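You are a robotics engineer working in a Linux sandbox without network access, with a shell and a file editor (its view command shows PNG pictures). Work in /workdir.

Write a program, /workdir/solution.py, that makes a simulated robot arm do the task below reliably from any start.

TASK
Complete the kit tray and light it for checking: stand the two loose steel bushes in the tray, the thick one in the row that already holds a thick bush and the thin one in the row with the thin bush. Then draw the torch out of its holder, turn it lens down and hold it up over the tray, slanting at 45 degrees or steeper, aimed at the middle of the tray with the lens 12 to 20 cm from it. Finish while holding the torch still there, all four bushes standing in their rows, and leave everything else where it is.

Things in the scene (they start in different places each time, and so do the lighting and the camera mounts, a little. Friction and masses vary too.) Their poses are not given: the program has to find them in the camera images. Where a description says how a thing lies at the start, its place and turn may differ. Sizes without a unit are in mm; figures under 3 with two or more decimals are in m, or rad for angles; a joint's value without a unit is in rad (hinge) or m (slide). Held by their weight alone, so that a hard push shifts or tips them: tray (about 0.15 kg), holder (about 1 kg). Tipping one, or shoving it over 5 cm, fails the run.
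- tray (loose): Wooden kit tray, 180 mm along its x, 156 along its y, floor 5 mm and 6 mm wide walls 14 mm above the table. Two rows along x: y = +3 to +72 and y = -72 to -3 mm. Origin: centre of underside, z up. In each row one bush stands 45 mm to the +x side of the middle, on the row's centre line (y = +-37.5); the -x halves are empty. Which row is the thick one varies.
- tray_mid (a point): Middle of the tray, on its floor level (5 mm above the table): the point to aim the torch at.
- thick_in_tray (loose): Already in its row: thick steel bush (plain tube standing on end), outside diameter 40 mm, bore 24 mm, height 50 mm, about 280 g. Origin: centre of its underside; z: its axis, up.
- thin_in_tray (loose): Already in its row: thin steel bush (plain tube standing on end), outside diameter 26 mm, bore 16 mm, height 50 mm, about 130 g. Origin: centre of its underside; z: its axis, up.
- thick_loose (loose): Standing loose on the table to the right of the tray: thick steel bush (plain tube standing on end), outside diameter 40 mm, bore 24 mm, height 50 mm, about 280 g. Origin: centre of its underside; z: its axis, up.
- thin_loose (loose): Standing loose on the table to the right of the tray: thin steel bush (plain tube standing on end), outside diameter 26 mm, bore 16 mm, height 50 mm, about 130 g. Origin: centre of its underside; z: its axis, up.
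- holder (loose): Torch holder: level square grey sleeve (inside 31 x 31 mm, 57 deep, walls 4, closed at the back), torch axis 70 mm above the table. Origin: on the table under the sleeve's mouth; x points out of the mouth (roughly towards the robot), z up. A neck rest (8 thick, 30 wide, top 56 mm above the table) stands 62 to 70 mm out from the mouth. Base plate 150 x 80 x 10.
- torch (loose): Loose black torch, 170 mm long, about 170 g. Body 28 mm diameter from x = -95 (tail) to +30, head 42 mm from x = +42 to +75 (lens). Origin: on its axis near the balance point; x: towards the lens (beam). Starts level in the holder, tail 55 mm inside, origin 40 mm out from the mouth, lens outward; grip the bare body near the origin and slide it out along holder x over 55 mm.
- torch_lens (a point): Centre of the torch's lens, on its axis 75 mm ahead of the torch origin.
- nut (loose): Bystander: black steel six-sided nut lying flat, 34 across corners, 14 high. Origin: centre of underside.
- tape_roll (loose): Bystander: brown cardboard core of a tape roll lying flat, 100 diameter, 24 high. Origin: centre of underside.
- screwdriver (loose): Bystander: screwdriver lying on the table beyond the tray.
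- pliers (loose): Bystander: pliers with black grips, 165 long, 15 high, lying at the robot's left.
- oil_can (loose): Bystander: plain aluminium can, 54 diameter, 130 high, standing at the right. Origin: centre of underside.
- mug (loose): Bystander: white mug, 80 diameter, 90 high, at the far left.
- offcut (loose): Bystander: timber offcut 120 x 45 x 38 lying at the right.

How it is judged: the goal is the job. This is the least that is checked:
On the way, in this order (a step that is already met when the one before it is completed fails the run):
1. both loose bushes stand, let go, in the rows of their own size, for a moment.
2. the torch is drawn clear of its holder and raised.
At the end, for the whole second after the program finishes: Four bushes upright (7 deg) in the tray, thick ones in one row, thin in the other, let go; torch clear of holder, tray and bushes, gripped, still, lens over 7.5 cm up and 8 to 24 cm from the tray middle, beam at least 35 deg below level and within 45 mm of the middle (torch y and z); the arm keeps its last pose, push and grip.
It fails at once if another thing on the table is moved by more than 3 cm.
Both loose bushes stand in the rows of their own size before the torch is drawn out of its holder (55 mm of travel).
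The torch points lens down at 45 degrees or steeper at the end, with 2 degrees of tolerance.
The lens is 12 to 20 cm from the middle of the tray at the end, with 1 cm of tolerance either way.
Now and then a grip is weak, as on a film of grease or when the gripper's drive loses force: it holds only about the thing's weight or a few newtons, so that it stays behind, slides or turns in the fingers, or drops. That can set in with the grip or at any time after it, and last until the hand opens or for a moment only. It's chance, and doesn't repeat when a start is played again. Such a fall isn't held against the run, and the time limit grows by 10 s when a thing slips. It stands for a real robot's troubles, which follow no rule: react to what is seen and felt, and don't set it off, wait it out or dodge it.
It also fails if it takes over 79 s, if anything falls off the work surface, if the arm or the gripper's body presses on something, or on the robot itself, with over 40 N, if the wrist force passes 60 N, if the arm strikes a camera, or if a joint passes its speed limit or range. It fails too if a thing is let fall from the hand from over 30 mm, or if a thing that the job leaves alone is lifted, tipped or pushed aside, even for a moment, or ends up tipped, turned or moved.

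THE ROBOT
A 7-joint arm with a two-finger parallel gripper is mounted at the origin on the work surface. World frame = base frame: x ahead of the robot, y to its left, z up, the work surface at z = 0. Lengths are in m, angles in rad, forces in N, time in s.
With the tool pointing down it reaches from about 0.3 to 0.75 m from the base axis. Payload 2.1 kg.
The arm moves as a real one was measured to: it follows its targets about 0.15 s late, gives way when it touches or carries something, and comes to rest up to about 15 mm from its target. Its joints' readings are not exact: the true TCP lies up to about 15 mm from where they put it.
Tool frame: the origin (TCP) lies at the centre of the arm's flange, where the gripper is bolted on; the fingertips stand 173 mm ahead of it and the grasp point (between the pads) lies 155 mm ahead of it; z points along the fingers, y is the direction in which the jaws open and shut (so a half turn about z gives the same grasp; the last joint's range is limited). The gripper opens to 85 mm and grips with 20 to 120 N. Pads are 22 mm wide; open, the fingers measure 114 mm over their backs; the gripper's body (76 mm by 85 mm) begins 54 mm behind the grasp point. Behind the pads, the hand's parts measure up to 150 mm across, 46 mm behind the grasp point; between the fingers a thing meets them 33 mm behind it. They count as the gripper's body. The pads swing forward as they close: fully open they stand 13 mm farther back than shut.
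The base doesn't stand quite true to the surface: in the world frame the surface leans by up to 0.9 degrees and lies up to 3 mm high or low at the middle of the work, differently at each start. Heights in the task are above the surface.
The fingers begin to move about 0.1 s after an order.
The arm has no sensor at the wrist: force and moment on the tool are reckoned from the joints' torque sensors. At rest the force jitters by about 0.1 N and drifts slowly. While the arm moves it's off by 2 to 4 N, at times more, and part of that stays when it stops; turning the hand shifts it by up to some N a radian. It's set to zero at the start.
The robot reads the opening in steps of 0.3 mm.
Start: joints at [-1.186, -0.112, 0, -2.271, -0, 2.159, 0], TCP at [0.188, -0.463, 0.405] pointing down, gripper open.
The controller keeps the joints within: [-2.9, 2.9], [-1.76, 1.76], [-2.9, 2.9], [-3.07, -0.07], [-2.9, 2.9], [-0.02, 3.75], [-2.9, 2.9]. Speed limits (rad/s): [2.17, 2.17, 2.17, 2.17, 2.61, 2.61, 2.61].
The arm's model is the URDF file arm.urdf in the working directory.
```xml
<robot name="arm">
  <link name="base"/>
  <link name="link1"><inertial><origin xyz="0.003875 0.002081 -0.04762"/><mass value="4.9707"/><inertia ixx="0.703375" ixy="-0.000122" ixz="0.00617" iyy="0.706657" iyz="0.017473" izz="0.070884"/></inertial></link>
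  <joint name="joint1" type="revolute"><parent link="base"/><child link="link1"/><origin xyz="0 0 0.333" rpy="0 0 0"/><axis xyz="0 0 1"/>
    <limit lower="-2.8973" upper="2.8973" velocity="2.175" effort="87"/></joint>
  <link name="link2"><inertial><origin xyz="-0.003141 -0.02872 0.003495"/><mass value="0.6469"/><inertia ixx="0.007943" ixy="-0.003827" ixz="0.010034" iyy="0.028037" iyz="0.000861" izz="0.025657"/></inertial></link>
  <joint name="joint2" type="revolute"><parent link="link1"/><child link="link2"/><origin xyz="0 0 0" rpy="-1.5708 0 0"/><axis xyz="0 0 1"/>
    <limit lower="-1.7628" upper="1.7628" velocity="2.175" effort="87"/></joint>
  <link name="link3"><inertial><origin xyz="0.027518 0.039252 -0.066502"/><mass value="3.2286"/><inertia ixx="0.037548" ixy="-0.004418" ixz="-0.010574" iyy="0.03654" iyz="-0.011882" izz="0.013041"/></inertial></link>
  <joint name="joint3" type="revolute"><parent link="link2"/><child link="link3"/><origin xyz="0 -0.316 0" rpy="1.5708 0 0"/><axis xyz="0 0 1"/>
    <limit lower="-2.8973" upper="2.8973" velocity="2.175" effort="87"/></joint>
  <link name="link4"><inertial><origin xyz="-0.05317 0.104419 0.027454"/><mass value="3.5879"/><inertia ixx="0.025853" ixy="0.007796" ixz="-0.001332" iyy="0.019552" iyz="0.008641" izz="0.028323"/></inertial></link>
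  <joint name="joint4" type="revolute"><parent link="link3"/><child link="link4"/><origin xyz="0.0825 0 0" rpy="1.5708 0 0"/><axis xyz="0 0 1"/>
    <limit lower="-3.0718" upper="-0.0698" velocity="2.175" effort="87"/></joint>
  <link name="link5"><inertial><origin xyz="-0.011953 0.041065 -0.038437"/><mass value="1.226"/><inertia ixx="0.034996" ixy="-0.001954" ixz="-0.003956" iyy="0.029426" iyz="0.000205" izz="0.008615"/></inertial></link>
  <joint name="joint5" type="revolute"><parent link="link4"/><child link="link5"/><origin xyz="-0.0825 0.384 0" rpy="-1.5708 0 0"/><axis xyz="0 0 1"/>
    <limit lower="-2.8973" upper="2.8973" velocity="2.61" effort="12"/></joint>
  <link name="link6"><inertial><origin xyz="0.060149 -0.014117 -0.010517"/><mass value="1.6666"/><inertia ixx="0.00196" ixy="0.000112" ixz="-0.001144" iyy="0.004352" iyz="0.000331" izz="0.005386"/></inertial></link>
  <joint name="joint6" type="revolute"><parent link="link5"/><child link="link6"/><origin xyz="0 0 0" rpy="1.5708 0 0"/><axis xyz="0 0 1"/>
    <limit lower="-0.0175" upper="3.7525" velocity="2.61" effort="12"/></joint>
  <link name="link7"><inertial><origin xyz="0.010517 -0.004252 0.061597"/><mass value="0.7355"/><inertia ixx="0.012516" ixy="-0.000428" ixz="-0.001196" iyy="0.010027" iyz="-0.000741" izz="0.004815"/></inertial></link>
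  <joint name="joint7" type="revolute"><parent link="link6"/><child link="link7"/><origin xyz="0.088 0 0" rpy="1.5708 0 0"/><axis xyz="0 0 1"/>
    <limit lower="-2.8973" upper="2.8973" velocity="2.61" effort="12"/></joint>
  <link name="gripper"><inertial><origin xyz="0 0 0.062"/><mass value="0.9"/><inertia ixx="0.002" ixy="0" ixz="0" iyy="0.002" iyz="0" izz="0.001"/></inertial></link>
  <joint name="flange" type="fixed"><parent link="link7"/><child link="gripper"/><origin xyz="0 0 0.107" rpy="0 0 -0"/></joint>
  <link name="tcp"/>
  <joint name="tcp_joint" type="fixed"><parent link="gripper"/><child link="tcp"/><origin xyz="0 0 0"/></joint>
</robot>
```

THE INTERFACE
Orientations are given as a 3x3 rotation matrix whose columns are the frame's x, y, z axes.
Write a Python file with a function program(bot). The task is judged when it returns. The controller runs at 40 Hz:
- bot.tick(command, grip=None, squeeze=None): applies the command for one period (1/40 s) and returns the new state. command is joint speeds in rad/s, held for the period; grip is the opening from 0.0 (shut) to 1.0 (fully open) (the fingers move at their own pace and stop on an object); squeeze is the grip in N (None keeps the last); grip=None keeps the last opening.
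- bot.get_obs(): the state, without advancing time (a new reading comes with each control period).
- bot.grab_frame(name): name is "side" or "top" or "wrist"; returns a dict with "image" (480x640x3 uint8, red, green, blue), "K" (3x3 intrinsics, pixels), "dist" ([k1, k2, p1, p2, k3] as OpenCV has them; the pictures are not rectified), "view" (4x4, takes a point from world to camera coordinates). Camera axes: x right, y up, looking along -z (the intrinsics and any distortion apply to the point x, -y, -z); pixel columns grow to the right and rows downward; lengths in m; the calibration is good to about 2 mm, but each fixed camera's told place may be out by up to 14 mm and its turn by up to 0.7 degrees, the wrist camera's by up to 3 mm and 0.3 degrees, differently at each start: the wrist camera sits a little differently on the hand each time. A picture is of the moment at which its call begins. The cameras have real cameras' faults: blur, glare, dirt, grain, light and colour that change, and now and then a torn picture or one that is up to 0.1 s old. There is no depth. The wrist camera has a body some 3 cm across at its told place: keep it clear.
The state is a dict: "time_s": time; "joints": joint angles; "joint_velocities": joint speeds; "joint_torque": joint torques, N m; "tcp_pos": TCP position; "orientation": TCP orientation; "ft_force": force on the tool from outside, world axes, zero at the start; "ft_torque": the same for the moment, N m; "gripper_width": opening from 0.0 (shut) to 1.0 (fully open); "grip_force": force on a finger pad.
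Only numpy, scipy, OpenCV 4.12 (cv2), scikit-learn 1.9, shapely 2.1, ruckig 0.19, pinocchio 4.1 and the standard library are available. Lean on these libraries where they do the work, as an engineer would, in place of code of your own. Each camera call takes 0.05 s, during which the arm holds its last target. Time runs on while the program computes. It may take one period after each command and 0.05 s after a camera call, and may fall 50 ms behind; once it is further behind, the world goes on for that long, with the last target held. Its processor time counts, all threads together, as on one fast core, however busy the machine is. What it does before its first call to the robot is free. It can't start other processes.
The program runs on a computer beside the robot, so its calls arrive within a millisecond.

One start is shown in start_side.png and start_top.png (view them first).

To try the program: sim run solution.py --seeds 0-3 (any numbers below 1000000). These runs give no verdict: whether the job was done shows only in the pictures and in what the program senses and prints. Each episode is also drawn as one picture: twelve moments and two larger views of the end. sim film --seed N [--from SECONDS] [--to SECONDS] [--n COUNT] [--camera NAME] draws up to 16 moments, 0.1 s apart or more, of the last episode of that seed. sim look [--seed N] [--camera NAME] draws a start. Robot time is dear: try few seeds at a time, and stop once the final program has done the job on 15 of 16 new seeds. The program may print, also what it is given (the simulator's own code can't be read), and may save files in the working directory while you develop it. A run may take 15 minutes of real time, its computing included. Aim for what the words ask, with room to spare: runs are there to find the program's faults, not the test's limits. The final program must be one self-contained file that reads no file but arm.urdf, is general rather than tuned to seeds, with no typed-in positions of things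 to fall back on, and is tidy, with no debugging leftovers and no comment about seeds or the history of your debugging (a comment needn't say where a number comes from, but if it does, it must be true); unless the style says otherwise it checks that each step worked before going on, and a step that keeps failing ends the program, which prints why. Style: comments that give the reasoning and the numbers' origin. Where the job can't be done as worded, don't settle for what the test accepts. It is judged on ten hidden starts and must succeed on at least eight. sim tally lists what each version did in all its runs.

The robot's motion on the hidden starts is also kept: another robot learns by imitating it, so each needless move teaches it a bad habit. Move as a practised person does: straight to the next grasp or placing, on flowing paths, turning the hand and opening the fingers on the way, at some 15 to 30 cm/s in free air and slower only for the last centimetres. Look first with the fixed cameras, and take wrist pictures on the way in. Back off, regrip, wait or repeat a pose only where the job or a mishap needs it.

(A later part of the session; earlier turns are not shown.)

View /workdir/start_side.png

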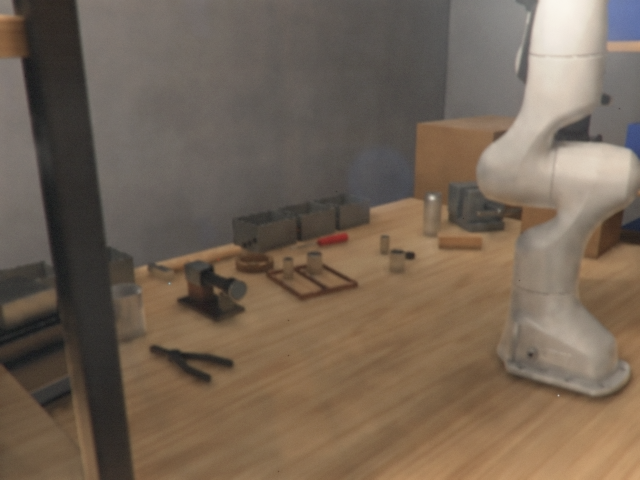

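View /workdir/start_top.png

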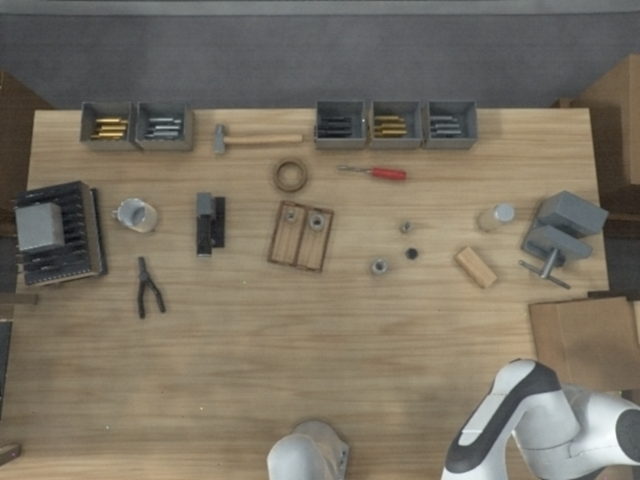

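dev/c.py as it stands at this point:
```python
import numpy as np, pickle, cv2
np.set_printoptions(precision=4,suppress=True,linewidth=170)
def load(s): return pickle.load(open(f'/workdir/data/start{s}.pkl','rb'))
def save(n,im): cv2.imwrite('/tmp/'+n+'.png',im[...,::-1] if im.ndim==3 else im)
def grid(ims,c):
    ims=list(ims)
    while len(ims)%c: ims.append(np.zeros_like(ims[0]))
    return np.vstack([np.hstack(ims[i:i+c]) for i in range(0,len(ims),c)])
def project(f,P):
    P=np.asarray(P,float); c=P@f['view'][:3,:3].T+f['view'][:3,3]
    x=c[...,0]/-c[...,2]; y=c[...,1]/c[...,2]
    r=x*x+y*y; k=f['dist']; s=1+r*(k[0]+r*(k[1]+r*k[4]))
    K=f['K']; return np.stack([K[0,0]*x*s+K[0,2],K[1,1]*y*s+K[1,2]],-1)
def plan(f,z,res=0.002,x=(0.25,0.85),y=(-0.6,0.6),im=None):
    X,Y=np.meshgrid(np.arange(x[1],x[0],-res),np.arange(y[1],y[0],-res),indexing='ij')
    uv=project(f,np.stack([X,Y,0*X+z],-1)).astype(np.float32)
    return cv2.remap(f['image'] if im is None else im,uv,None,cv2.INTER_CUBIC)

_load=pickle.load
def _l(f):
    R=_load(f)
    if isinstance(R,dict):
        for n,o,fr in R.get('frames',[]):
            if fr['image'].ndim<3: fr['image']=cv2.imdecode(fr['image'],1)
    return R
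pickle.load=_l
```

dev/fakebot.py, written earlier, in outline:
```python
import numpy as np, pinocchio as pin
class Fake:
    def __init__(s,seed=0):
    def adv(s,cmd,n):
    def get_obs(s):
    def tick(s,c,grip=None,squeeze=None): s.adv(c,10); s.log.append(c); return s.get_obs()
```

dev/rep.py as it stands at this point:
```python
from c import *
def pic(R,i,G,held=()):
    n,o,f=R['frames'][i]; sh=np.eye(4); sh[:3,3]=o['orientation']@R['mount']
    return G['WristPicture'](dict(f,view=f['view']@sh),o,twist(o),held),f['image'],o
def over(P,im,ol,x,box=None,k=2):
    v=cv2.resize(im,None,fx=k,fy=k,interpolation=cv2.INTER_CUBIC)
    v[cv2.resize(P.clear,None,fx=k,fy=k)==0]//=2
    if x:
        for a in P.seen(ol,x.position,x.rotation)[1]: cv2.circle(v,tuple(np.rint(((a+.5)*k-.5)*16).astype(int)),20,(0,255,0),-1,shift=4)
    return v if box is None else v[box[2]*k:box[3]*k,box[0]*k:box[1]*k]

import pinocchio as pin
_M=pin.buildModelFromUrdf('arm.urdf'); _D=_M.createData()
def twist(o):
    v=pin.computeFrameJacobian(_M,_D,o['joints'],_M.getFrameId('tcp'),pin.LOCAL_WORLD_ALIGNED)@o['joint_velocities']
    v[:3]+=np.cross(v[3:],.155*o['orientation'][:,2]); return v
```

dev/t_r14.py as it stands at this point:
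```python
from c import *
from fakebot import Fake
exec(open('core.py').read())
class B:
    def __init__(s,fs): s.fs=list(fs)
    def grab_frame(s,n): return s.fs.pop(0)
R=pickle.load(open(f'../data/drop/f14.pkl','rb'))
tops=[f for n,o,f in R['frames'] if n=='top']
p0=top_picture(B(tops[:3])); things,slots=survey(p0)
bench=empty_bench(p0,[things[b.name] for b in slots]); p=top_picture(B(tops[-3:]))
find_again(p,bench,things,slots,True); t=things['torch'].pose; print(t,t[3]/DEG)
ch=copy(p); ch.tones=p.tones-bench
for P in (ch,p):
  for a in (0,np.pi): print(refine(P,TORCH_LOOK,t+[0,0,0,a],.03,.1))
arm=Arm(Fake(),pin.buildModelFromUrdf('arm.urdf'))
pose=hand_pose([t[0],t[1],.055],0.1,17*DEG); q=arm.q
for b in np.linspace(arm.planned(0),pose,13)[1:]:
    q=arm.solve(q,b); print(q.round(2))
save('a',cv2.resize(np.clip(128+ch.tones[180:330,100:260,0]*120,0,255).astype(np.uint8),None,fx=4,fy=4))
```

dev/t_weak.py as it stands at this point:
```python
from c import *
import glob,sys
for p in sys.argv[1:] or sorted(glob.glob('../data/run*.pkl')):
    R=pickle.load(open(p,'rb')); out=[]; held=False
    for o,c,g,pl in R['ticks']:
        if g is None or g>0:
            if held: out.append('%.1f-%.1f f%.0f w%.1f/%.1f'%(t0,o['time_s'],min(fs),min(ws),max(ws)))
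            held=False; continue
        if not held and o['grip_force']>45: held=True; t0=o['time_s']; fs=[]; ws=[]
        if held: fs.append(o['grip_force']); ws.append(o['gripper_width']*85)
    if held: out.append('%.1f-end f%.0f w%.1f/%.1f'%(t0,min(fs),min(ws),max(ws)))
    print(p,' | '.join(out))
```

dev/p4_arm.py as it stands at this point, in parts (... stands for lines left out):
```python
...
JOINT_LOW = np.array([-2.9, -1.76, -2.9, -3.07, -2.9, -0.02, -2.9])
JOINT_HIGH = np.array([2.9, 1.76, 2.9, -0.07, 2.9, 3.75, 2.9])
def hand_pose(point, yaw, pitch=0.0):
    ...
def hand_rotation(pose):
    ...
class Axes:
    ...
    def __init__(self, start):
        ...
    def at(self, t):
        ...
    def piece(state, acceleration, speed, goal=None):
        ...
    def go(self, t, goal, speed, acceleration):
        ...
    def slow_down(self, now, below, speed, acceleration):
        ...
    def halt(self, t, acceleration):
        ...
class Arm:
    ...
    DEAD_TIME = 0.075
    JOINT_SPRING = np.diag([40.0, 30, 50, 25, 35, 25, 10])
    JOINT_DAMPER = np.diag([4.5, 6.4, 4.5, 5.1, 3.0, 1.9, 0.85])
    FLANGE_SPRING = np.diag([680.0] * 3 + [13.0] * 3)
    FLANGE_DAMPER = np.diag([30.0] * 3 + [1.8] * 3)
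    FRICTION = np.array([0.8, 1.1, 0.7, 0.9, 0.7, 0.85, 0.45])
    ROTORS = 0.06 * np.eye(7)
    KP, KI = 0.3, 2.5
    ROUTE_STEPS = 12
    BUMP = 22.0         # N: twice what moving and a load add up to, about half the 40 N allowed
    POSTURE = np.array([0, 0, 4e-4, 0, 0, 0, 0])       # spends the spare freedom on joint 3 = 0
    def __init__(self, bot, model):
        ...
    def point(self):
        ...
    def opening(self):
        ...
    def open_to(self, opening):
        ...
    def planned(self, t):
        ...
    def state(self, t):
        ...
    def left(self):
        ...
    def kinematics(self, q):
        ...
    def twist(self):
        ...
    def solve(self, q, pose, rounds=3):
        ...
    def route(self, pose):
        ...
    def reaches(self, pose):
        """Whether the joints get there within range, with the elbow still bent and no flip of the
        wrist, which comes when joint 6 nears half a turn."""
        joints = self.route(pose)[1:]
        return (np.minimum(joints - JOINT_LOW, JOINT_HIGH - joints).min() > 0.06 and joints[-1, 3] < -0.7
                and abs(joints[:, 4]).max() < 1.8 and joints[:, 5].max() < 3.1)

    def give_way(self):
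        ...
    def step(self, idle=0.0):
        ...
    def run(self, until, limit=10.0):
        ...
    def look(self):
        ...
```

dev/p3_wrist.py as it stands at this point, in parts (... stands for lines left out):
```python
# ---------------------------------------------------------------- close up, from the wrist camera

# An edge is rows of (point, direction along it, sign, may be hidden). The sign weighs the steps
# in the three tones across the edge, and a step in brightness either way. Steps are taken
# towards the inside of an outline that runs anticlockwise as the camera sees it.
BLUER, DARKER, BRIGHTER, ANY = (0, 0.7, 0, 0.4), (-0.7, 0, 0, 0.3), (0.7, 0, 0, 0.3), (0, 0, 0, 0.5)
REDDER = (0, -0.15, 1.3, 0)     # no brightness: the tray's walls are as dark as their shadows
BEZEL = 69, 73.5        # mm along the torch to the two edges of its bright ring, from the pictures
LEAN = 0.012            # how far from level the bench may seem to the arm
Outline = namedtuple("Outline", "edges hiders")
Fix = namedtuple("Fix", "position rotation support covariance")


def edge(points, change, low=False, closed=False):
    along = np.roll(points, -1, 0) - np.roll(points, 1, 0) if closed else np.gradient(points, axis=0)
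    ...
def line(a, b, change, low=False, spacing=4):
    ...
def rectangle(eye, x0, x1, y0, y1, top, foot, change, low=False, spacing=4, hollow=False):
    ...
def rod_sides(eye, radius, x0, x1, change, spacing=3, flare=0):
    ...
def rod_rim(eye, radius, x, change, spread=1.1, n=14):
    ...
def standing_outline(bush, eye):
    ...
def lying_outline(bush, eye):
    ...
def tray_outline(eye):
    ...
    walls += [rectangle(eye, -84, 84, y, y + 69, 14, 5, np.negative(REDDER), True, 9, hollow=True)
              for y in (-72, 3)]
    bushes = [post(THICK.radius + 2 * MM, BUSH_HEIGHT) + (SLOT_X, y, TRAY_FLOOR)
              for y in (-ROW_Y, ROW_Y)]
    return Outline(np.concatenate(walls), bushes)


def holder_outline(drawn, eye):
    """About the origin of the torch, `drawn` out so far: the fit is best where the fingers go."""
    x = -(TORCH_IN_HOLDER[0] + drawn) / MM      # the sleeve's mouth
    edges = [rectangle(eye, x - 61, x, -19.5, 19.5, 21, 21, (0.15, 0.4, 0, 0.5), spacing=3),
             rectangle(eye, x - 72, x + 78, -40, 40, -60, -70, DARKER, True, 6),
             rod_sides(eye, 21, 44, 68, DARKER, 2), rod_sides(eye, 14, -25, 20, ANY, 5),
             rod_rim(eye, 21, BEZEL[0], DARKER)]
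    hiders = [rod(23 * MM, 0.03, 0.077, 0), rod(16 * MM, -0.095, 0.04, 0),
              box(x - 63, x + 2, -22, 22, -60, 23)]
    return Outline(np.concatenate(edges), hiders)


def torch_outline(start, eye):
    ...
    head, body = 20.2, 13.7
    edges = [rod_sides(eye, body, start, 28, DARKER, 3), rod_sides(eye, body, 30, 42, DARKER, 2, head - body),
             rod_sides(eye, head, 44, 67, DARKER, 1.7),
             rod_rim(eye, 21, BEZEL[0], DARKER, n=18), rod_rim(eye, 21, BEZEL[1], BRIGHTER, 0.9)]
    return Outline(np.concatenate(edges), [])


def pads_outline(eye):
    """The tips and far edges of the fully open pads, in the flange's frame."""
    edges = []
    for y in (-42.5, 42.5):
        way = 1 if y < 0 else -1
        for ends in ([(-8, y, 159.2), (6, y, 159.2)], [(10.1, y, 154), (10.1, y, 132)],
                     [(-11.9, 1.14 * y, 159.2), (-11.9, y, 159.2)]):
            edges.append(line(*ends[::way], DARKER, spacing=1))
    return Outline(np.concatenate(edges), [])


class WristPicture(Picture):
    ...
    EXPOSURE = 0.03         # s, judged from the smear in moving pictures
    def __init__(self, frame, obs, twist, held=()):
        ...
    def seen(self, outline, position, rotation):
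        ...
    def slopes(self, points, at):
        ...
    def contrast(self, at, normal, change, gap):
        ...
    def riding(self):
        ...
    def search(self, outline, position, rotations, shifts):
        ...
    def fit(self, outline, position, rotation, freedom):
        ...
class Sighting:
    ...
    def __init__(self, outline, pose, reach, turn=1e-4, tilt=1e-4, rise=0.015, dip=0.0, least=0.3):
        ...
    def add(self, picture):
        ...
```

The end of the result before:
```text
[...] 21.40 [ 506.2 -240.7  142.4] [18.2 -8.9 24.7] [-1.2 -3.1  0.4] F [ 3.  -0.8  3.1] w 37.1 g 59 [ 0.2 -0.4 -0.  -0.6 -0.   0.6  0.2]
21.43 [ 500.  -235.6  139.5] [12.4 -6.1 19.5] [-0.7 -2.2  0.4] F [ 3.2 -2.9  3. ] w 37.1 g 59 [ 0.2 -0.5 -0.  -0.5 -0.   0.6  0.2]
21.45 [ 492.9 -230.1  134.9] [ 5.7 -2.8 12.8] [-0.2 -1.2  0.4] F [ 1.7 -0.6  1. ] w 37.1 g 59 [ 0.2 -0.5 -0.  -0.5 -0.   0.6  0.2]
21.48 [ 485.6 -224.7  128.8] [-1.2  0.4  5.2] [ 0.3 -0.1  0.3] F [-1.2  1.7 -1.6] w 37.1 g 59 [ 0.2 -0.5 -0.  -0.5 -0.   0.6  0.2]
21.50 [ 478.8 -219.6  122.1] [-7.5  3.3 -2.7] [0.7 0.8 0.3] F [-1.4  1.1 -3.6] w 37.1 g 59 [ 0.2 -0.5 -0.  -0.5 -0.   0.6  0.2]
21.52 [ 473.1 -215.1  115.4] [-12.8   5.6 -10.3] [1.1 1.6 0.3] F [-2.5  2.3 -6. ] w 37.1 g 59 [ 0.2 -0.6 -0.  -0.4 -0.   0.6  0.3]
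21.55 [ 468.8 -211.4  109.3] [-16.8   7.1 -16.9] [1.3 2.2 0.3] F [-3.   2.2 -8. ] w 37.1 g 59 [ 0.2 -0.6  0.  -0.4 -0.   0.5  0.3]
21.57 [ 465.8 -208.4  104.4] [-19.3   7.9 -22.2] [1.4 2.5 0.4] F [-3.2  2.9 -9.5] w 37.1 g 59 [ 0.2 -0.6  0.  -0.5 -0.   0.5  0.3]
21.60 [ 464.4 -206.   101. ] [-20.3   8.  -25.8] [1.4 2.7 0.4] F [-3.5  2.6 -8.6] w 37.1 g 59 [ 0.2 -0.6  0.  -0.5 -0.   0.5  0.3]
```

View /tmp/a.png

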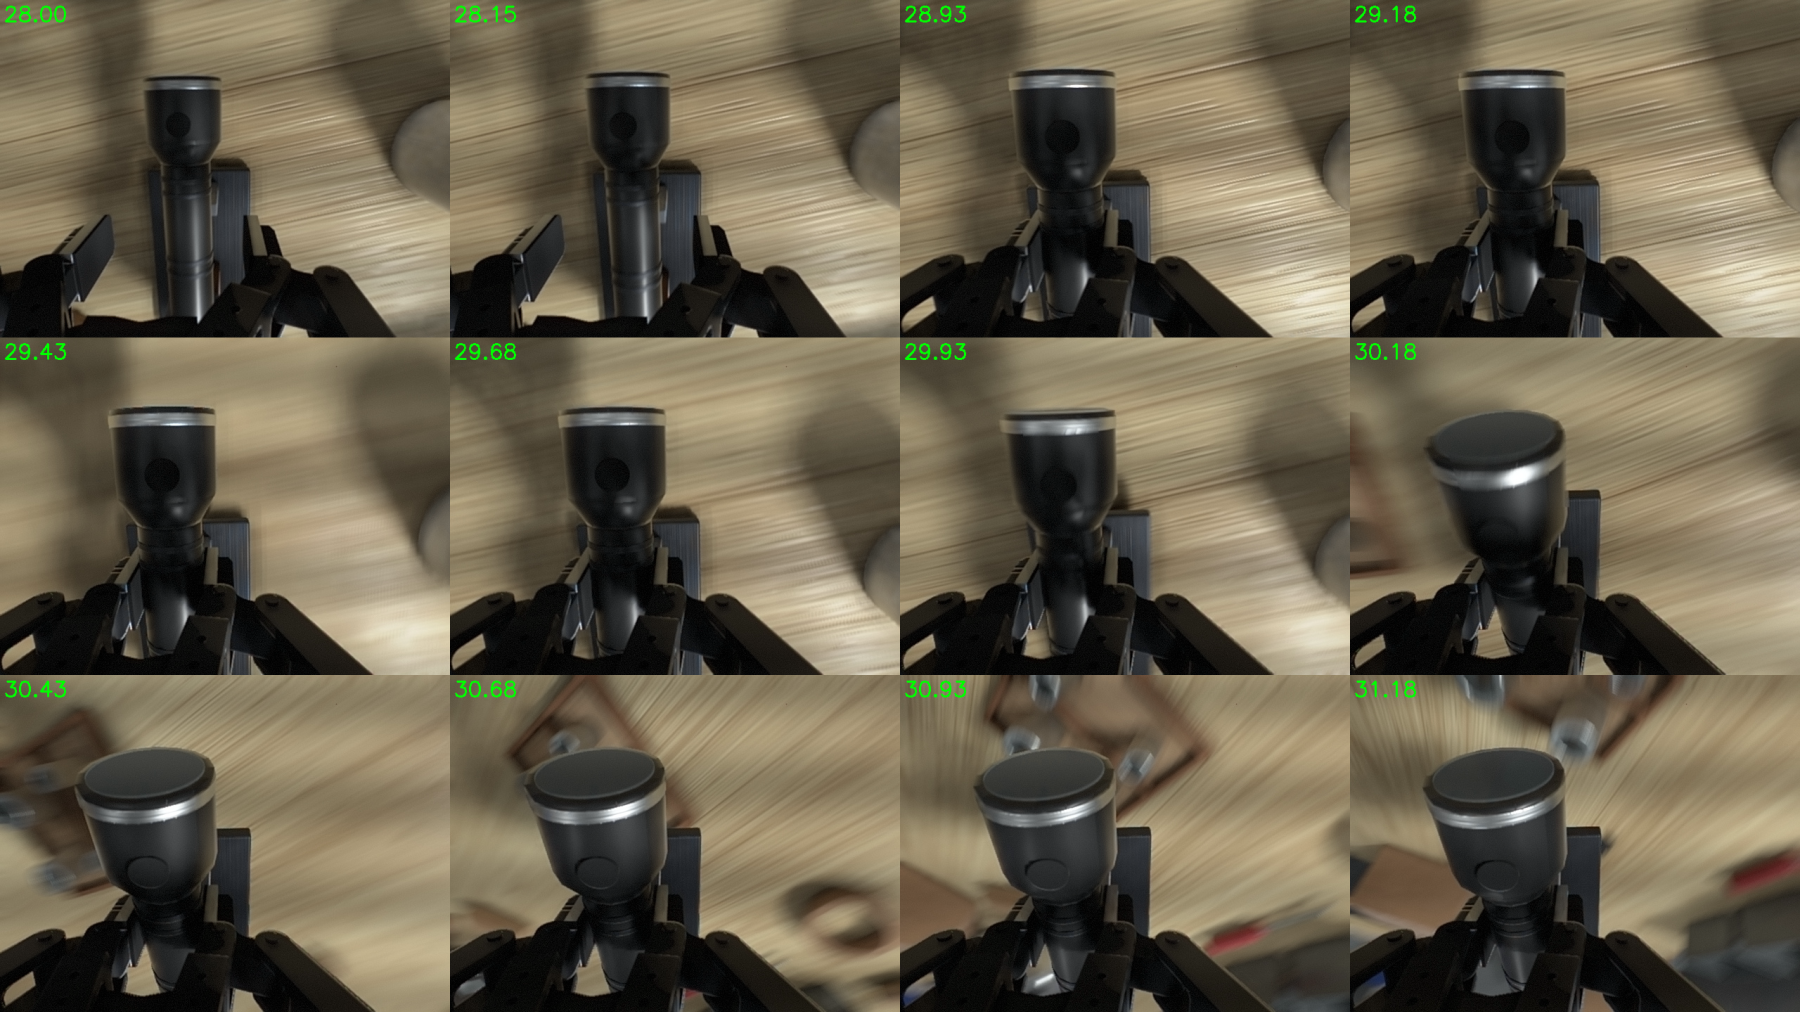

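```bash
cd /workdir/dev; cat t_fit.py | head -50; python3 - <<'E'
from c import *
from fakebot import Fake
R=pickle.load(open('../data/drop/f14.pkl','rb'))
for o,c,g,p in R['ticks']:
    if 20.7<o['time_s']<21.75: print('%.3f'%o['time_s'],o['joints'].round(2),o['joint_velocities'].round(1),o['joint_torque'].round(0))
exec(open('core.py').read())
arm=Arm(Fake(),pin.buildModelFromUrdf('arm.urdf'))
for r in (.65,.7,.75,.78):
    print(r,[arm.route(hand_pose((r*.9,-r*.436,z),0))[-1,3].round(2) for z in (.04,.09,.19)])
rs=[]
class B:
    def __init__(s,fs): s.fs=list(fs)
    def grab_frame(s,n): return s.fs.pop(0)
import glob
for f in glob.glob('../data/run*.pkl'):
    R=pickle.load(open(f,'rb')); rs.append(max(o['joints'][3] for o,*_ in R['ticks']))
print(np.sort(rs).round(2))
E
```

```text
from rep import *
exec(''.join(open(f).read() for f in ['p1_head.py','p2_top.py','p3_wrist.py']))
cases=[]
for s in range(2,10):
    R=pickle.load(open(f'../data/old/run{s}.pkl','rb')); groups=[]
    for n in R['notes']:
        if not groups or groups[-1][-1][1]!=n[1]: groups.append([])
        groups[-1].append(n)
    for k in (0,2):
        g,tr=groups[k],groups[k+1]; o=R['frames'][g[-1][0]+1][1]; b=THICK if o['gripper_width']>.38 else THIN
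        gp=o['tcp_pos']+.155*o['orientation'][:,2]
        t0=R['frames'][tr[-1][0]][1]['time_s']; T=[t[0] for t in R['ticks'] if t0<t[0]['time_s']<t0+1.3 and t[0]['grip_force']>30]
        if not T: continue
        F=np.array([t['ft_force'][2] for t in T]); j=np.argmax(F>np.median(F)+5); zc=T[j]['tcp_pos'][2]-.155 if j else np.nan
        P=[pic(R,n[0],globals())[0] for n in g]; PH=pic(R,g[-1][0]+1,globals())[0]
        held=[post(b.radius+.002,.05)-[0,0,.038]]
        PT=[pic(R,n[0],globals(),[h+R['frames'][n[0]][1]['tcp_pos']-[0,0,.155] for h in held])[0] for n in tr[-5:]]
        S=Sighting(tray_outline,tr[-1][4],.024,True)
        for p in PT: S.add(p)
        print(s,b.name,'tray',(S.pose*[1e3,1e3,1e3,57.3]).round(1),S.agreeing,[(f[0]*1e3).round(0).tolist()+[round(float(f[3]),2)] for f in S.fixes])
        cases.append((s,b,P,g[-1][4],gp,zc,S.pose[2],PH))
print('hang by contact',np.round([(c[5]-c[6]-.005)*1e3 for c in cases],1))
for CH,CI,NN in [(0,0,0)]:
    r=[];ag=[];sp=[]
    for s,b,P,pose,gp,zc,tz,PH in cases:
        S=Sighting(partial(standing_outline,b),pose+[0,0,.005,0],.02,False)
        for p in P[:5]: S.add(p)
        r.append(((gp[2]-S.pose[2])-(zc-tz-.005))*1e3); ag.append(S.error*1e3); sp.append(np.std([f[0][2] for f in S.fixes])*1e3)
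    print(CH,CI,NN,np.round(r,1),np.nanmean(r).round(1),np.nanstd(r).round(1),np.mean(ag).round(1),np.mean(sp).round(1))

for s,z in enumerate([83.4,77.2,81.2,78.4,80.3,80.7]):
    R=pickle.load(open(f'../data/touch{s}.pkl','rb')); S=Sighting(holder_outline,R['notes'][0][4],.03,True)
    for n in R['notes'][:-3]:
        P,im,o=pic(R,n[0],globals())
        if o['tcp_pos'][2]-.155>z/1e3+.042: S.add(P)
    print(s,(S.pose[2]*1e3-z).round(1),S.agreeing,(S.error*1e3).round(1),[(round(f[0][2]*1e3-z),round(float(f[3]),2)) for f in S.fixes])
20.725 [-0.51  1.19 -0.   -0.86  0.05  1.17  0.06] [-0.  0. -0.  0.  0. -0.  0.] [ -0. -56.   0.  21.   0.  -0.  -0.]
20.750 [-0.51  1.19 -0.   -0.86  0.05  1.17  0.06] [ 0. -0.  0. -0.  0.  0.  0.] [ -0. -57.   0.  22.   0.  -0.  -0.]
20.775 [-0.51  1.19 -0.   -0.86  0.05  1.17  0.06] [ 0. -0.  0. -0. -0.  0. -0.] [ -0. -58.   0.  22.   0.  -0.  -0.]
20.800 [-0.51  1.19 -0.   -0.86  0.05  1.17  0.06] [ 0. -0.  0. -0. -0.  0.  0.] [ -0. -60.   0.  22.   0.  -1.  -0.]
20.825 [-0.51  1.19 -0.   -0.86  0.05  1.17  0.06] [ 0. -0. -0. -0. -0. -0.  0.] [ -0. -61.   0.  22.   0.  -1.  -0.]
20.850 [-0.51  1.19 -0.   -0.86  0.05  1.17  0.06] [ 0. -0.  0. -0. -0.  0.  0.] [  0. -62.   1.  23.   0.  -1.  -0.]
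20.875 [-0.51  1.18 -0.   -0.86  0.05  1.17  0.06] [ 0.  -0.1 -0.   0.  -0.  -0.  -0. ] [ -0. -62.   0.  23.   0.  -1.  -0.]
20.900 [-0.51  1.18 -0.   -0.86  0.05  1.17  0.06] [ 0.  -0.1 -0.  -0.  -0.   0.   0. ] [  1. -64.   1.  22.   0.  -1.  -0.]
20.925 [-0.51  1.18 -0.   -0.86  0.05  1.17  0.06] [ 0.  -0.1 -0.  -0.1 -0.  -0.  -0. ] [  2. -66.   1.  23.   0.  -1.  -0.]
20.950 [-0.51  1.18 -0.   -0.86  0.05  1.17  0.06] [ 0.  -0.2 -0.  -0.2 -0.   0.  -0. ] [  1. -67.   1.  23.   0.  -1.  -0.]
20.975 [-0.51  1.17 -0.   -0.87  0.05  1.17  0.06] [ 0.  -0.3 -0.  -0.3 -0.   0.  -0. ] [  2. -67.   1.  23.   0.  -0.  -0.]
21.000 [-0.51  1.16 -0.   -0.88  0.05  1.17  0.06] [ 0.  -0.5 -0.  -0.4 -0.   0.  -0. ] [  3. -68.   2.  22.   0.  -0.   0.]
21.025 [-0.51  1.15 -0.   -0.89  0.05  1.17  0.06] [ 0.1 -0.6 -0.  -0.6 -0.   0.2 -0. ] [  3. -68.   2.  23.   0.   0.   0.]
21.050 [-0.51  1.13 -0.   -0.91  0.05  1.17  0.06] [ 0.1 -0.7 -0.  -0.8 -0.   0.3  0. ] [  3. -70.   2.  24.   0.   0.   0.]
21.075 [-0.5   1.11 -0.   -0.93  0.05  1.18  0.06] [ 0.1 -0.8 -0.  -0.8 -0.   0.5  0. ] [  3. -73.   2.  27.   1.   1.   1.]
21.100 [-0.5   1.09 -0.   -0.95  0.05  1.2   0.06] [ 0.1 -0.9 -0.  -0.8 -0.   0.6  0. ] [  2. -72.   1.  27.   0.   1.   1.]
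21.125 [-0.5   1.06 -0.   -0.97  0.05  1.21  0.06] [ 0.1 -1.  -0.  -0.8 -0.   0.7  0.1] [  3. -70.   1.  26.   1.   0.   1.]
21.150 [-0.5   1.04 -0.   -0.99  0.05  1.23  0.06] [ 0.1 -1.1 -0.  -0.9 -0.   0.7  0.1] [  2. -67.   1.  24.   0.   0.   0.]
21.175 [-0.49  1.01 -0.   -1.01  0.05  1.25  0.07] [ 0.1 -1.2 -0.  -0.9  0.   0.7  0.1] [  1. -62.   1.  22.   0.  -0.   1.]
21.200 [-0.49  0.98 -0.   -1.03  0.05  1.27  0.07] [ 0.1 -1.2 -0.  -0.9  0.   0.6  0.2] [  2. -58.   1.  20.   0.  -0.   0.]
21.225 [-0.49  0.95 -0.   -1.06  0.05  1.28  0.07] [ 0.1 -1.2 -0.  -1.   0.   0.6  0.2] [  1. -52.   0.  17.   0.  -0.   0.]
21.250 [-0.48  0.92 -0.   -1.08  0.05  1.29  0.08] [ 0.1 -1.2 -0.  -1.1  0.   0.5  0.2] [  0. -49.  -0.  16.   0.  -0.   0.]
21.275 [-0.48  0.89 -0.   -1.11  0.05  1.3   0.08] [ 0.1 -1.2 -0.  -1.2 -0.   0.5  0.2] [  0. -45.  -0.  15.   0.  -0.   0.]
21.300 [-0.48  0.86 -0.01 -1.14  0.05  1.32  0.09] [ 0.1 -1.1 -0.  -1.2  0.   0.4  0.2] [  1. -43.   0.  14.   0.  -0.   0.]
21.325 [-0.47  0.83 -0.01 -1.17  0.05  1.33  0.09] [ 0.1 -1.1 -0.  -1.3  0.   0.5  0.2] [  1. -39.   0.  13.   0.  -0.   0.]
21.350 [-0.47  0.81 -0.01 -1.21  0.05  1.34  0.1 ] [ 0.1 -1.  -0.  -1.4  0.   0.5  0.2] [  1. -37.  -0.  12.  -0.  -0.   0.]
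21.375 [-0.47  0.78 -0.01 -1.25  0.05  1.35  0.1 ] [ 0.1 -0.9 -0.  -1.5 -0.   0.5  0.2] [  0. -36.  -0.  12.  -0.   0.   1.]
21.400 [-0.46  0.76 -0.01 -1.28  0.05  1.37  0.11] [ 0.1 -0.8 -0.  -1.6  0.   0.6  0.2] [  0. -36.  -0.  12.  -0.  -0.   0.]
21.425 [-0.46  0.75 -0.01 -1.33  0.05  1.38  0.12] [ 0.1 -0.7 -0.  -1.7  0.   0.6  0.2] [  2. -36.   1.  12.  -0.  -0.   0.]
21.450 [-0.46  0.73 -0.01 -1.37  0.05  1.4   0.12] [ 0.1 -0.6 -0.  -1.7 -0.   0.7  0.2] [  1. -41.  -0.  15.  -0.   0.   0.]
21.475 [-0.45  0.72 -0.01 -1.41  0.05  1.42  0.13] [ 0.1 -0.5 -0.  -1.7 -0.   0.8  0.2] [  0. -47.  -1.  20.  -0.   1.   0.]
21.500 [-0.45  0.7  -0.01 -1.45  0.05  1.44  0.13] [ 0.1 -0.4 -0.  -1.5 -0.   0.8  0.2] [  1. -52.  -0.  23.  -0.   1.   0.]
21.525 [-0.45  0.69 -0.01 -1.49  0.05  1.46  0.14] [ 0.1 -0.3 -0.  -1.4 -0.   0.9  0.2] [  0. -57.  -1.  26.   0.   1.   0.]
21.550 [-0.44  0.69 -0.01 -1.52  0.05  1.48  0.14] [ 0.1 -0.3 -0.  -1.2 -0.   0.9  0.2] [  0. -61.  -0.  28.   0.   1.   0.]
21.575 [-0.44  0.68 -0.01 -1.55  0.05  1.5   0.15] [ 0.1 -0.3 -0.  -1.  -0.   0.8  0.2] [  0. -63.  -1.  29.   0.   1.   0.]
21.600 [-0.43  0.67 -0.01 -1.57  0.05  1.52  0.15] [ 0.1 -0.3 -0.  -0.8 -0.   0.8  0.2] [  0. -64.  -0.  29.   0.   1.   1.]
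21.625 [-0.43  0.66 -0.01 -1.59  0.05  1.54  0.16] [ 0.1 -0.4 -0.  -0.6 -0.   0.7  0.2] [ -0. -64.  -1.  28.   0.   1.   1.]
21.650 [-0.43  0.65 -0.01 -1.6   0.05  1.56  0.16] [ 0.1 -0.4 -0.  -0.5 -0.   0.6  0.2] [  1. -65.   0.  28.   0.   1.   0.]
21.675 [-0.42  0.64 -0.01 -1.61  0.04  1.57  0.17] [ 0.2 -0.5 -0.  -0.4 -0.   0.5  0.2] [  2. -61.   1.  26.   0.   1.   1.]
21.700 [-0.42  0.63 -0.01 -1.62  0.04  1.58  0.18] [ 0.2 -0.6 -0.  -0.4 -0.   0.5  0.3] [  1. -60.   0.  25.   0.   1.   1.]
21.725 [-0.42  0.61 -0.01 -1.63  0.04  1.59  0.18] [ 0.2 -0.6 -0.  -0.4  0.   0.4  0.3] [  2. -58.   1.  23.   0.   1.   0.]
0.65 [np.float64(-1.82), np.float64(-1.82), np.float64(-1.77)]
0.7 [np.float64(-1.57), np.float64(-1.58), np.float64(-1.52)]
0.75 [np.float64(-1.27), np.float64(-1.27), np.float64(-1.19)]
0.78 [np.float64(-1.02), np.float64(-1.02), np.float64(-0.91)]
[-1.88 -1.86 -1.8  -1.73 -1.72 -1.71 -1.69 -1.68 -1.67 -1.65 -1.64 -1.61 -1.6  -1.57 -1.55 -1.51 -1.5  -1.49 -1.46 -1.45 -1.39 -1.35 -0.86]
```

```bash
cd /workdir/dev; python3 - <<'E'
s=open('p4_arm.py').read()
s=s.replace("joints[-1, 3] < -0.7","joints[-1, 3] < -1.1")
open('p4_arm.py','w').write(s)
s=open('p3_wrist.py').read()
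a=s.index('def holder_outline'); b=s.index('def pads_outline')
s=s[:a]+'''def holder_outline(eye):
    """About the torch's origin, so that the fit is best where the fingers go."""
    edges = [rectangle(eye, -101, -40, -19.5, 19.5, 21, 21, (0.15, 0.4, 0, 0.5), spacing=3),
             rectangle(eye, -112, 38, -40, 40, -60, -70, DARKER, True, 6),
             rod_sides(eye, HEAD, 44, 68, DARKER, 2), rod_sides(eye, BODY, -25, 20, ANY, 5),
             rod_rim(eye, 21, BEZEL[0], DARKER)]
    hiders = [rod(23 * MM, 0.03, 0.077, 0), rod(16 * MM, -0.05, 0.04, 0),
              box(-103, -38, -22, 22, -60, 23)]
    return Outline(np.concatenate(edges), hiders)


def torch_outline(start, eye):
    """The torch from `start` mm forward."""
    edges = [rod_sides(eye, BODY, start, 28, DARKER, 3), rod_sides(eye, BODY, 30, 42, DARKER, 2, HEAD - BODY),
             rod_sides(eye, HEAD, 44, 67, DARKER, 1.7),
             rod_rim(eye, 21, BEZEL[0], DARKER, n=18), rod_rim(eye, 21, BEZEL[1], BRIGHTER, 0.9)]
    return Outline(np.concatenate(edges), [])


'''+s[b:]
s=s.replace('''BEZEL = 69, 73.5        # mm along the torch to the two edges of its bright ring, from the pictures
''','''# The torch as measured in the pictures, in mm: where its bright ring begins and ends, and its
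# radii, which a glint along the sides makes a little less than they are.
BEZEL, HEAD, BODY = (69, 73.5), 20.2, 13.7
''')
open('p3_wrist.py','w').write(s)
E
cat > t_hz.py <<'E'
from rep import *
exec(''.join(open(f).read() for f in ['p1_head.py','p2_top.py','p3_wrist.py']))
G=globals(); sets=[]
for s,z in enumerate([83.4,77.2,81.2,78.4,80.3,80.7]):
    R=pickle.load(open(f'../data/touch{s}.pkl','rb'))
    sets.append((z,R['notes'][0][4],[P for P,im,o in (pic(R,n[0],G) for n in R['notes'][:-3]) if o['tcp_pos'][2]-.155>z/1e3+.042]))
import glob
for f in sorted(glob.glob('../data/run*.pkl')):
    R=pickle.load(open(f,'rb')); N=[n for n in R['notes'] if 'holder' in n[1]]
    N=[n for n in N if R['frames'][n[0]][1]['time_s']<R['frames'][N[0][0]][1]['time_s']+2]
    if N: sets.append((N[-1][4][2]*1e3,N[0][4],[pic(R,n[0],G)[0] for n in N]))
for HEAD,BODY in ((21,14),(20.2,13.7)):
    out=[]
    for z,p,Ps in sets:
        S=Sighting(holder_outline,p,.03,.06,LEAN)
        for P in Ps: S.add(P)
        out.append((S.pose[2]*1e3-z,np.mean([f[3] for f in S.fixes]),S.dip/DEG,np.std([f[0][2] for f in S.fixes[1:]])*1e3))
    out=np.array(out); print(HEAD,'touch',out[:6,0].round(1),'\n others',out[6:,0].round(1),'\n sup',out[:,1].mean().round(2),'dip',out[:,2].round(1),'\n sd',out[:,3].round(1))
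E
python3 t_hz.py
```

```text
21 touch [-2.  -0.3 -0.6 -1.4 -1.1 -1.1] 
 others [-0.1  0.   0.3 -7.1 -0.1  8.2 -0.2  7.5  0.   0.3  0.   0.   0.  -0.1 -0.   0.   0.   0.   0.1 -0.5 -2.7  0.1 -0.2] 
 sup 0.68 dip [ 0.2  0.1  0.1  0.1  0.   0.   0.2  0.1  0.  -0.   0.   0.1  0.1  0.1  0.1  0.   0.   0.1  0.  -0.  -0.1  0.1  0.1  0.   0.1  0.1  0.1  0.1 -0. ] 
 sd [0.5 0.2 0.3 0.3 0.5 0.2 1.  0.5 0.9 2.2 0.5 2.4 0.3 2.4 0.5 1.  0.3 0.5 0.3 1.2 0.3 0.5 0.3 0.5 0.4 1.1 8.6 0.4 0.9]
20.2 touch [-1.9 -0.3 -0.8 -1.5 -1.1 -1.3] 
 others [-0.2  0.  -0.2  0.8 -0.2  8.5 -0.2  5.9  9.   0.1  0.1  0.2 -0.4 -0.1 -0.3  0.2 -0.1  0.1 -0.2 -1.  -2.1  0.1 -0.2] 
 sup 0.71 dip [ 0.2  0.1  0.2  0.1 -0.   0.1  0.2  0.1  0.   0.1  0.   0.1  0.1  0.1  0.   0.1  0.1  0.1  0.1  0.   0.   0.   0.1 -0.   0.1  0.1  0.1  0.1  0. ] 
 sd [0.5 0.7 0.2 0.4 0.3 0.1 0.8 0.5 0.6 2.2 0.4 2.4 0.4 4.1 1.2 1.  0.4 0.6 0.  1.1 0.4 0.7 0.3 0.5 0.3 0.6 7.  0.4 0.9]
```

```bash
cd /workdir/dev; cat > t_hz2.py <<'E'
from rep import *
exec(''.join(open(f).read() for f in ['p1_head.py','p2_top.py','p3_wrist.py']))
G=globals(); import glob; ims=[]
for f in sorted(glob.glob('../data/run*.pkl')):
    R=pickle.load(open(f,'rb')); N=[n for n in R['notes'] if 'holder' in n[1]]
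    N=[n for n in N if R['frames'][n[0]][1]['time_s']<R['frames'][N[0][0]][1]['time_s']+2]
    if not N: continue
    Ps=[pic(R,n[0],G) for n in N]; show=False; txt=''
    for HEAD,BODY in ((21,14),(20.2,13.7)):
        S=Sighting(holder_outline,N[0][4],.03,.06,LEAN)
        for P,im,o in Ps: S.add(P)
        show|=abs(S.pose[2]-N[-1][4][2])>.002 or np.std([x[0][2] for x in S.fixes[1:]])>.002
        txt+='\n   %.1f: '%(S.pose[2]*1e3)+' '.join('%.0f,%.0f,%.0f(%.2f)'%(*x[0]*1e3,x[3]) for x in S.fixes)
    if show:
        print(f,'logged %.1f: '%(N[-1][4][2]*1e3),' '.join('%.0f(%.2f,%.0f)'%(n[3][2]*1e3,n[3][5],n[3][4]*1e3) if n[3] is not None else '-' for n in N),txt)
        for k in (2,-1):
            P,im,o=Ps[k]; ims.append(over(P,im,holder_outline,Fix(S.pose[:3],heading(S.pose[3]),0,0),(120,440,40,480),1))
save('a',grid(ims,6))
E
python3 t_hz2.py
```

View /tmp/a.png

```text
../data/run11.pkl logged 72.0:  72(0.75,9) 68(0.69,6) 69(0.63,4) 67(0.61,3) 73(0.62,2) 74(0.58,3) 
   64.9: 522,256,72(0.75) 525,257,68(0.69) 526,256,69(0.63) 528,257,63(0.64) 528,257,65(0.61) 528,257,64(0.59)
   72.8: 522,256,73(0.75) 525,256,71(0.69) 534,257,73(0.67) 528,257,67(0.63) 533,259,73(0.70) 533,260,73(0.67)
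../data/run13.pkl logged 80.0:  81(0.54,10) 80(0.58,5) 80(0.62,3) 80(0.61,2) 80(0.67,2) 
   88.2: 544,393,87(0.56) 535,391,94(0.58) 538,392,89(0.68) 538,392,88(0.64) 538,393,88(0.61)
   88.5: 533,391,88(0.56) 535,391,94(0.58) 538,392,89(0.65) 538,393,88(0.60) 538,393,88(0.56)
../data/run15.pkl logged 79.2:  84(0.59,9) 79(0.64,4) 79(0.74,3) 79(0.72,2) 79(0.69,2) 80(0.63,2) 
   86.7: 564,342,92(0.62) 567,343,91(0.67) 568,344,88(0.76) 568,344,87(0.68) 568,344,84(0.64) 568,345,87(0.58)
   85.1: 564,342,92(0.62) 567,342,91(0.66) 568,344,88(0.76) 568,345,87(0.73) 568,344,83(0.71) 568,344,80(0.61)
../data/run16.pkl logged 77.7:  81(0.73,8) 77(0.67,6) 78(0.76,3) 77(0.69,2) 78(0.69,2) 78(0.68,2) 
   77.7: 474,196,82(0.73) 476,197,79(0.66) 484,202,78(0.76) 483,203,77(0.69) 483,203,78(0.69) 483,203,78(0.68)
   86.7: 474,196,83(0.73) 476,198,88(0.74) 476,201,89(0.65) 477,201,87(0.64) 477,201,86(0.57) 477,201,86(0.58)
../data/run7.pkl logged 83.3:  66(0.69,9) 67(0.75,8) 81(0.83,4) 82(0.70,3) 84(0.57,2) 
   80.5: 590,322,66(0.66) 590,319,63(0.68) 589,316,63(0.63) 590,320,80(0.66) 589,321,81(0.57)
   81.2: 590,322,66(0.66) 590,319,65(0.68) 590,320,81(0.78) 584,322,80(0.69) 589,320,83(0.73)
```

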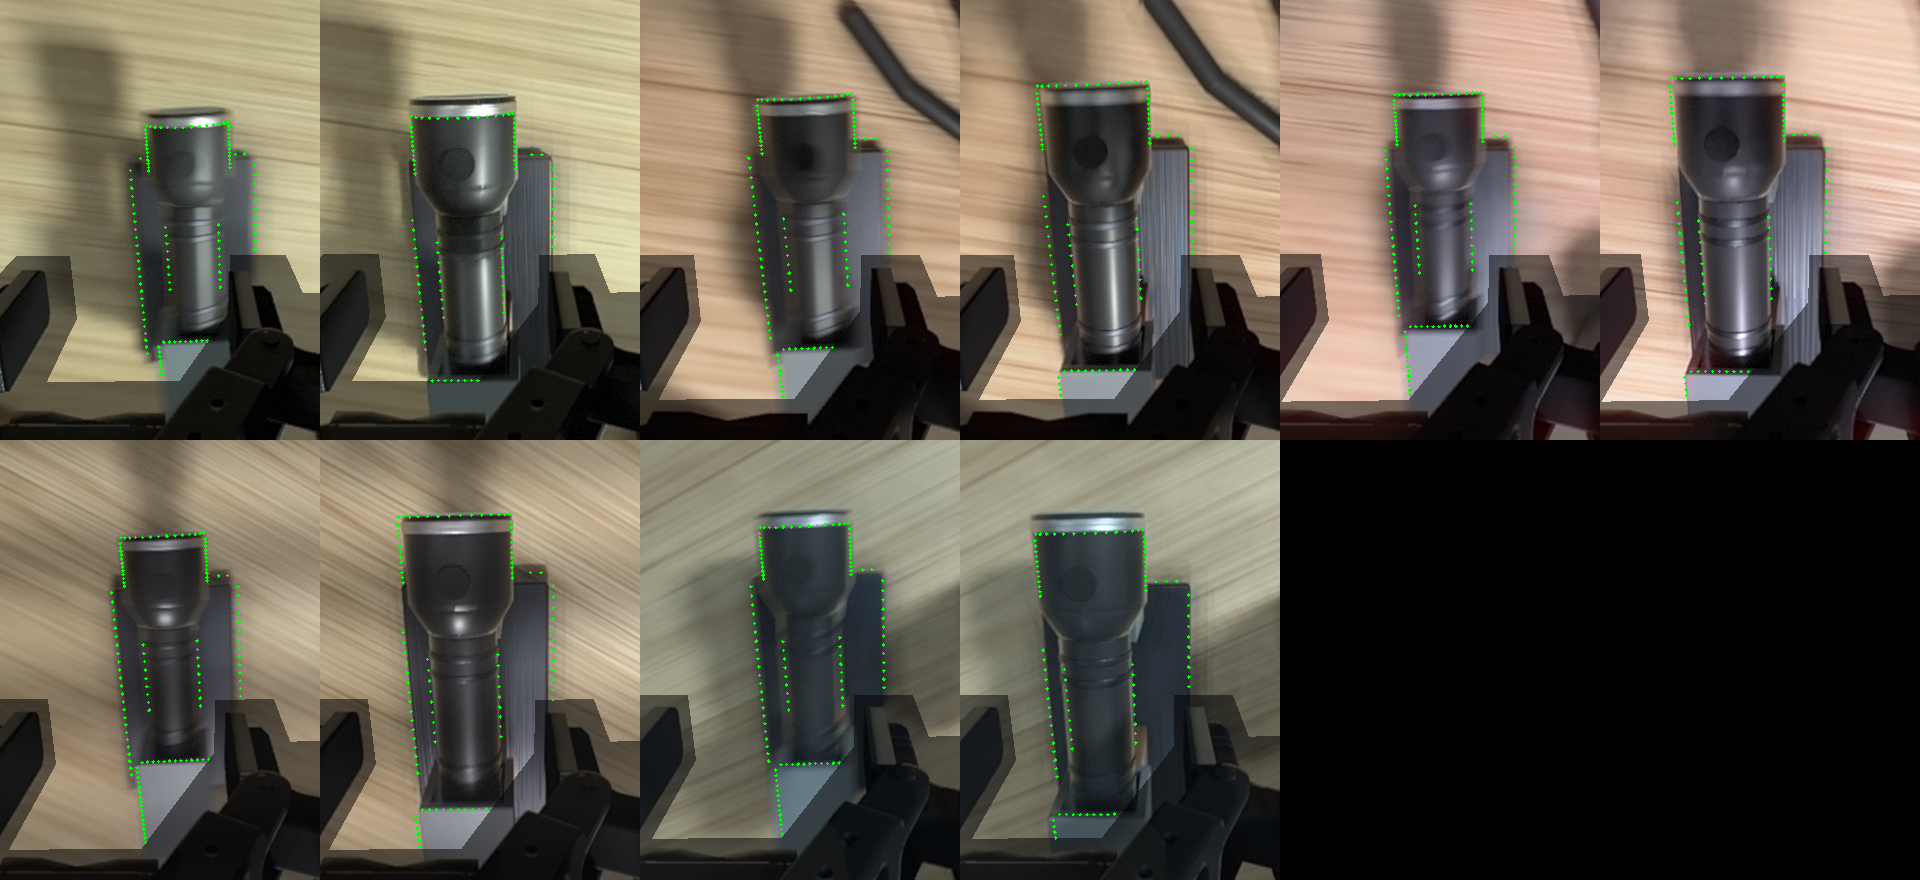

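```bash
cd /workdir/dev; cat > mk_hold.py <<'E'
from rep import *
import glob
sets=[]
fs=[f'../data/touch{s}.pkl' for s in range(6)]+sorted(glob.glob('../data/run*.pkl'))+sorted(glob.glob('../data/old/run*.pkl'))+['../data/drop/run12.pkl','../data/drop/run14.pkl','../data/drop/run15.pkl']
for k,f in enumerate(fs):
    R=pickle.load(open(f,'rb')); N=[n for n in R['notes'] if 'holder' in n[1]]
    if not N or R.get('mount') is None: continue
    if k<6:
        z=[83.4,77.2,81.2,78.4,80.3,80.7][k]; N=[n for n in N[:-3] if R['frames'][n[0]][1]['tcp_pos'][2]-.155>z/1e3+.042]
    else: z=None; N=[n for n in N if R['frames'][n[0]][1]['time_s']<R['frames'][N[0][0]][1]['time_s']+2][:7]
    sets.append((f[8:],z,N[-1][4],dict(frames=[R['frames'][n[0]] for n in N],mount=R['mount'])))
pickle.dump(sets,open('/tmp/hold.pkl','wb')); print(len(sets))
E
python3 mk_hold.py
cat > t_hs.py <<'E'
from rep import *
import sys,time
from multiprocessing import Pool
exec(''.join(open(f).read() for f in ['p1_head.py','p2_top.py','p3_wrist.py']))
cv2.setNumThreads(1)
G=globals(); sets=pickle.load(open('/tmp/hold.pkl','rb'))
def one(k):
    f,z,pose,R=sets[k]; Ps=[pic(R,i,G)[0] for i in range(len(R['frames']))]
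    rng=np.random.default_rng(k); out=[]; t=time.process_time()
    for j in range(12):
        S=Sighting(holder_outline,pose+rng.uniform(-1,1,4)*[.018,.018,.011,.05],.03,.06,LEAN)
        for P in Ps: S.add(P)
        out.append(np.r_[S.pose*[1e3,1e3,1e3,1/DEG],np.mean([x[3] for x in S.fixes[-3:]]),S.error*1e3,S.agreeing])
    return np.array(out),(time.process_time()-t)/12/len(Ps)
with Pool(8) as p: res=p.map(one,range(len(sets)))
bad=0;n=0;unc=0
for (f,z,pose,R),(o,t) in zip(sets,res):
    m=np.median(o,0); d=abs(o-m); b=(d[:,2]>2.5)|(d[:,:2].max(1)>3); bad+=b.sum(); n+=len(b); unc+=(o[:,5]>1.6).sum()
    if b.any() or z or abs(m[2]-pose[2]*1e3)>1.5: print(f,'vs log %.1f'%(m[2]-pose[2]*1e3),'touch %.1f'%(m[2]-z) if z else '','sup %.2f'%m[4],[(round(r[2]-m[2]),round(r[0]-m[0]),round(r[4],2),round(r[5],1)) for r in o[b].tolist()])
print('bad',bad,'of',n,'unsure',unc,'ms %.1f'%(1e3*np.mean([t for o,t in res])),'sup',np.mean([o[:,4].mean() for o,t in res]).round(2),'sd z %.2f'%np.mean([o[:,2].std() for o,t in res]))
E
nproc; OMP_NUM_THREADS=1 OPENBLAS_NUM_THREADS=1 python3 t_hs.py
```

```text
40
4
touch0.pkl vs log -0.4 touch -1.9 sup 0.76 []
touch1.pkl vs log 0.2 touch -0.2 sup 0.69 [(9, -7, 0.62, 1.6), (9, -7, 0.62, 1.6)]
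touch2.pkl vs log -0.5 touch -0.8 sup 0.66 [(8, -6, 0.58, 0.9)]
touch3.pkl vs log -0.3 touch -1.5 sup 0.72 []
touch4.pkl vs log 0.2 touch -0.9 sup 0.74 [(9, -7, 0.53, 1.0), (9, -7, 0.53, 1.1), (9, -8, 0.54, 1.0)]
touch5.pkl vs log -0.1 touch -1.2 sup 0.71 [(9, -6, 0.5, 0.9), (9, -6, 0.5, 0.9), (9, -6, 0.5, 0.9), (9, -6, 0.5, 0.9), (9, -6, 0.5, 0.9)]
run1.pkl vs log -0.0  sup 0.72 [(8, -7, 0.6, 1.0), (3, -4, 0.67, 1.0), (8, -7, 0.59, 1.0), (8, -7, 0.6, 1.0)]
run10.pkl vs log -0.1  sup 0.70 [(6, -5, 0.66, 1.3)]
run11.pkl vs log 0.8  sup 0.67 [(-6, -6, 0.58, 1.4), (-6, -6, 0.58, 1.5), (-7, -6, 0.58, 1.4), (-6, -6, 0.58, 1.4)]
run13.pkl vs log -0.1  sup 0.62 [(9, -7, 0.6, 1.1), (8, -7, 0.6, 1.1), (9, -7, 0.6, 1.1), (9, -7, 0.6, 1.1)]
run14.pkl vs log -0.2  sup 0.69 [(9, -6, 0.55, 1.0), (9, -6, 0.55, 1.0)]
run15.pkl vs log 3.0  sup 0.70 [(3, -3, 0.67, 1.0), (-3, 3, 0.71, 1.0), (-3, 3, 0.7, 1.0), (3, -3, 0.69, 1.1), (3, -3, 0.68, 1.1), (3, -3, 0.7, 1.1), (-3, 3, 0.71, 1.0), (-3, 3, 0.71, 1.0), (-3, 3, 0.71, 1.0), (-3, 3, 0.71, 1.0), (3, -3, 0.69, 1.1), (3, -3, 0.68, 1.1)]
run16.pkl vs log 8.9  sup 0.61 [(-9, 6, 0.76, 1.0), (-9, 6, 0.76, 1.0), (-9, 6, 0.73, 1.3), (-9, 6, 0.73, 1.3), (-9, 6, 0.76, 1.0)]
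run18.pkl vs log 0.1  sup 0.54 [(9, -6, 0.5, 0.8), (9, -6, 0.5, 0.8), (9, -6, 0.51, 0.8), (9, -5, 0.51, 0.8)]
run19.pkl vs log 0.2  sup 0.70 [(8, -5, 0.62, 1.1)]
run20.pkl vs log -0.0  sup 0.64 [(-3, 6, 0.5, 2.0), (-3, 6, 0.5, 2.0)]
run22.pkl vs log 0.2  sup 0.78 [(6, -6, 0.72, 1.2)]
run3.pkl vs log -0.1  sup 0.74 [(8, -6, 0.55, 1.0)]
run4.pkl vs log 0.1  sup 0.78 [(9, -6, 0.56, 0.9), (9, -6, 0.56, 0.9)]
run5.pkl vs log 8.3  sup 0.52 [(-8, 5, 0.75, 1.0), (-8, 5, 0.74, 1.0), (-8, 5, 0.75, 1.0), (-8, 5, 0.74, 1.0), (-8, 5, 0.75, 1.0)]
run7.pkl vs log -0.6  sup 0.76 [(7, -5, 0.68, 1.1)]
run9.pkl vs log -0.1  sup 0.63 [(9, -6, 0.53, 1.0), (9, -5, 0.53, 1.0), (9, -5, 0.53, 1.0), (9, -5, 0.53, 1.0), (9, -5, 0.53, 1.0)]
old/run4.pkl vs log -0.1  sup 0.77 [(9, -6, 0.55, 0.9), (9, -6, 0.56, 0.9), (9, -6, 0.56, 0.9), (9, -6, 0.56, 0.9), (9, -6, 0.56, 0.9)]
old/run5.pkl vs log -0.3  sup 0.69 [(8, -6, 0.51, 1.0)]
old/run7.pkl vs log -0.6  sup 0.76 [(8, -5, 0.63, 1.1), (8, -5, 0.63, 1.1), (7, -5, 0.67, 1.1), (7, -5, 0.66, 1.1)]
old/run9.pkl vs log -0.2  sup 0.63 [(9, -5, 0.53, 1.0)]
drop/run14.pkl vs log 4.3  sup 0.58 [(4, -3, 0.54, 0.9), (4, -3, 0.54, 0.9), (-4, 3, 0.68, 1.0), (4, -3, 0.54, 0.9), (-4, 3, 0.62, 1.2), (4, -3, 0.54, 0.9), (-4, 3, 0.68, 1.1), (4, -3, 0.54, 0.9), (-4, 3, 0.68, 1.0), (4, -3, 0.54, 0.9), (-4, 3, 0.62, 1.2), (-4, 3, 0.62, 1.2)]
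drop/run15.pkl vs log -0.1  sup 0.71 [(7, -6, 0.63, 1.0), (7, -6, 0.63, 1.0), (7, -6, 0.63, 1.0), (7, -6, 0.63, 1.0)]
bad 92 of 480 unsure 2 ms 10.6 sup 0.69 sd z 2.09
```

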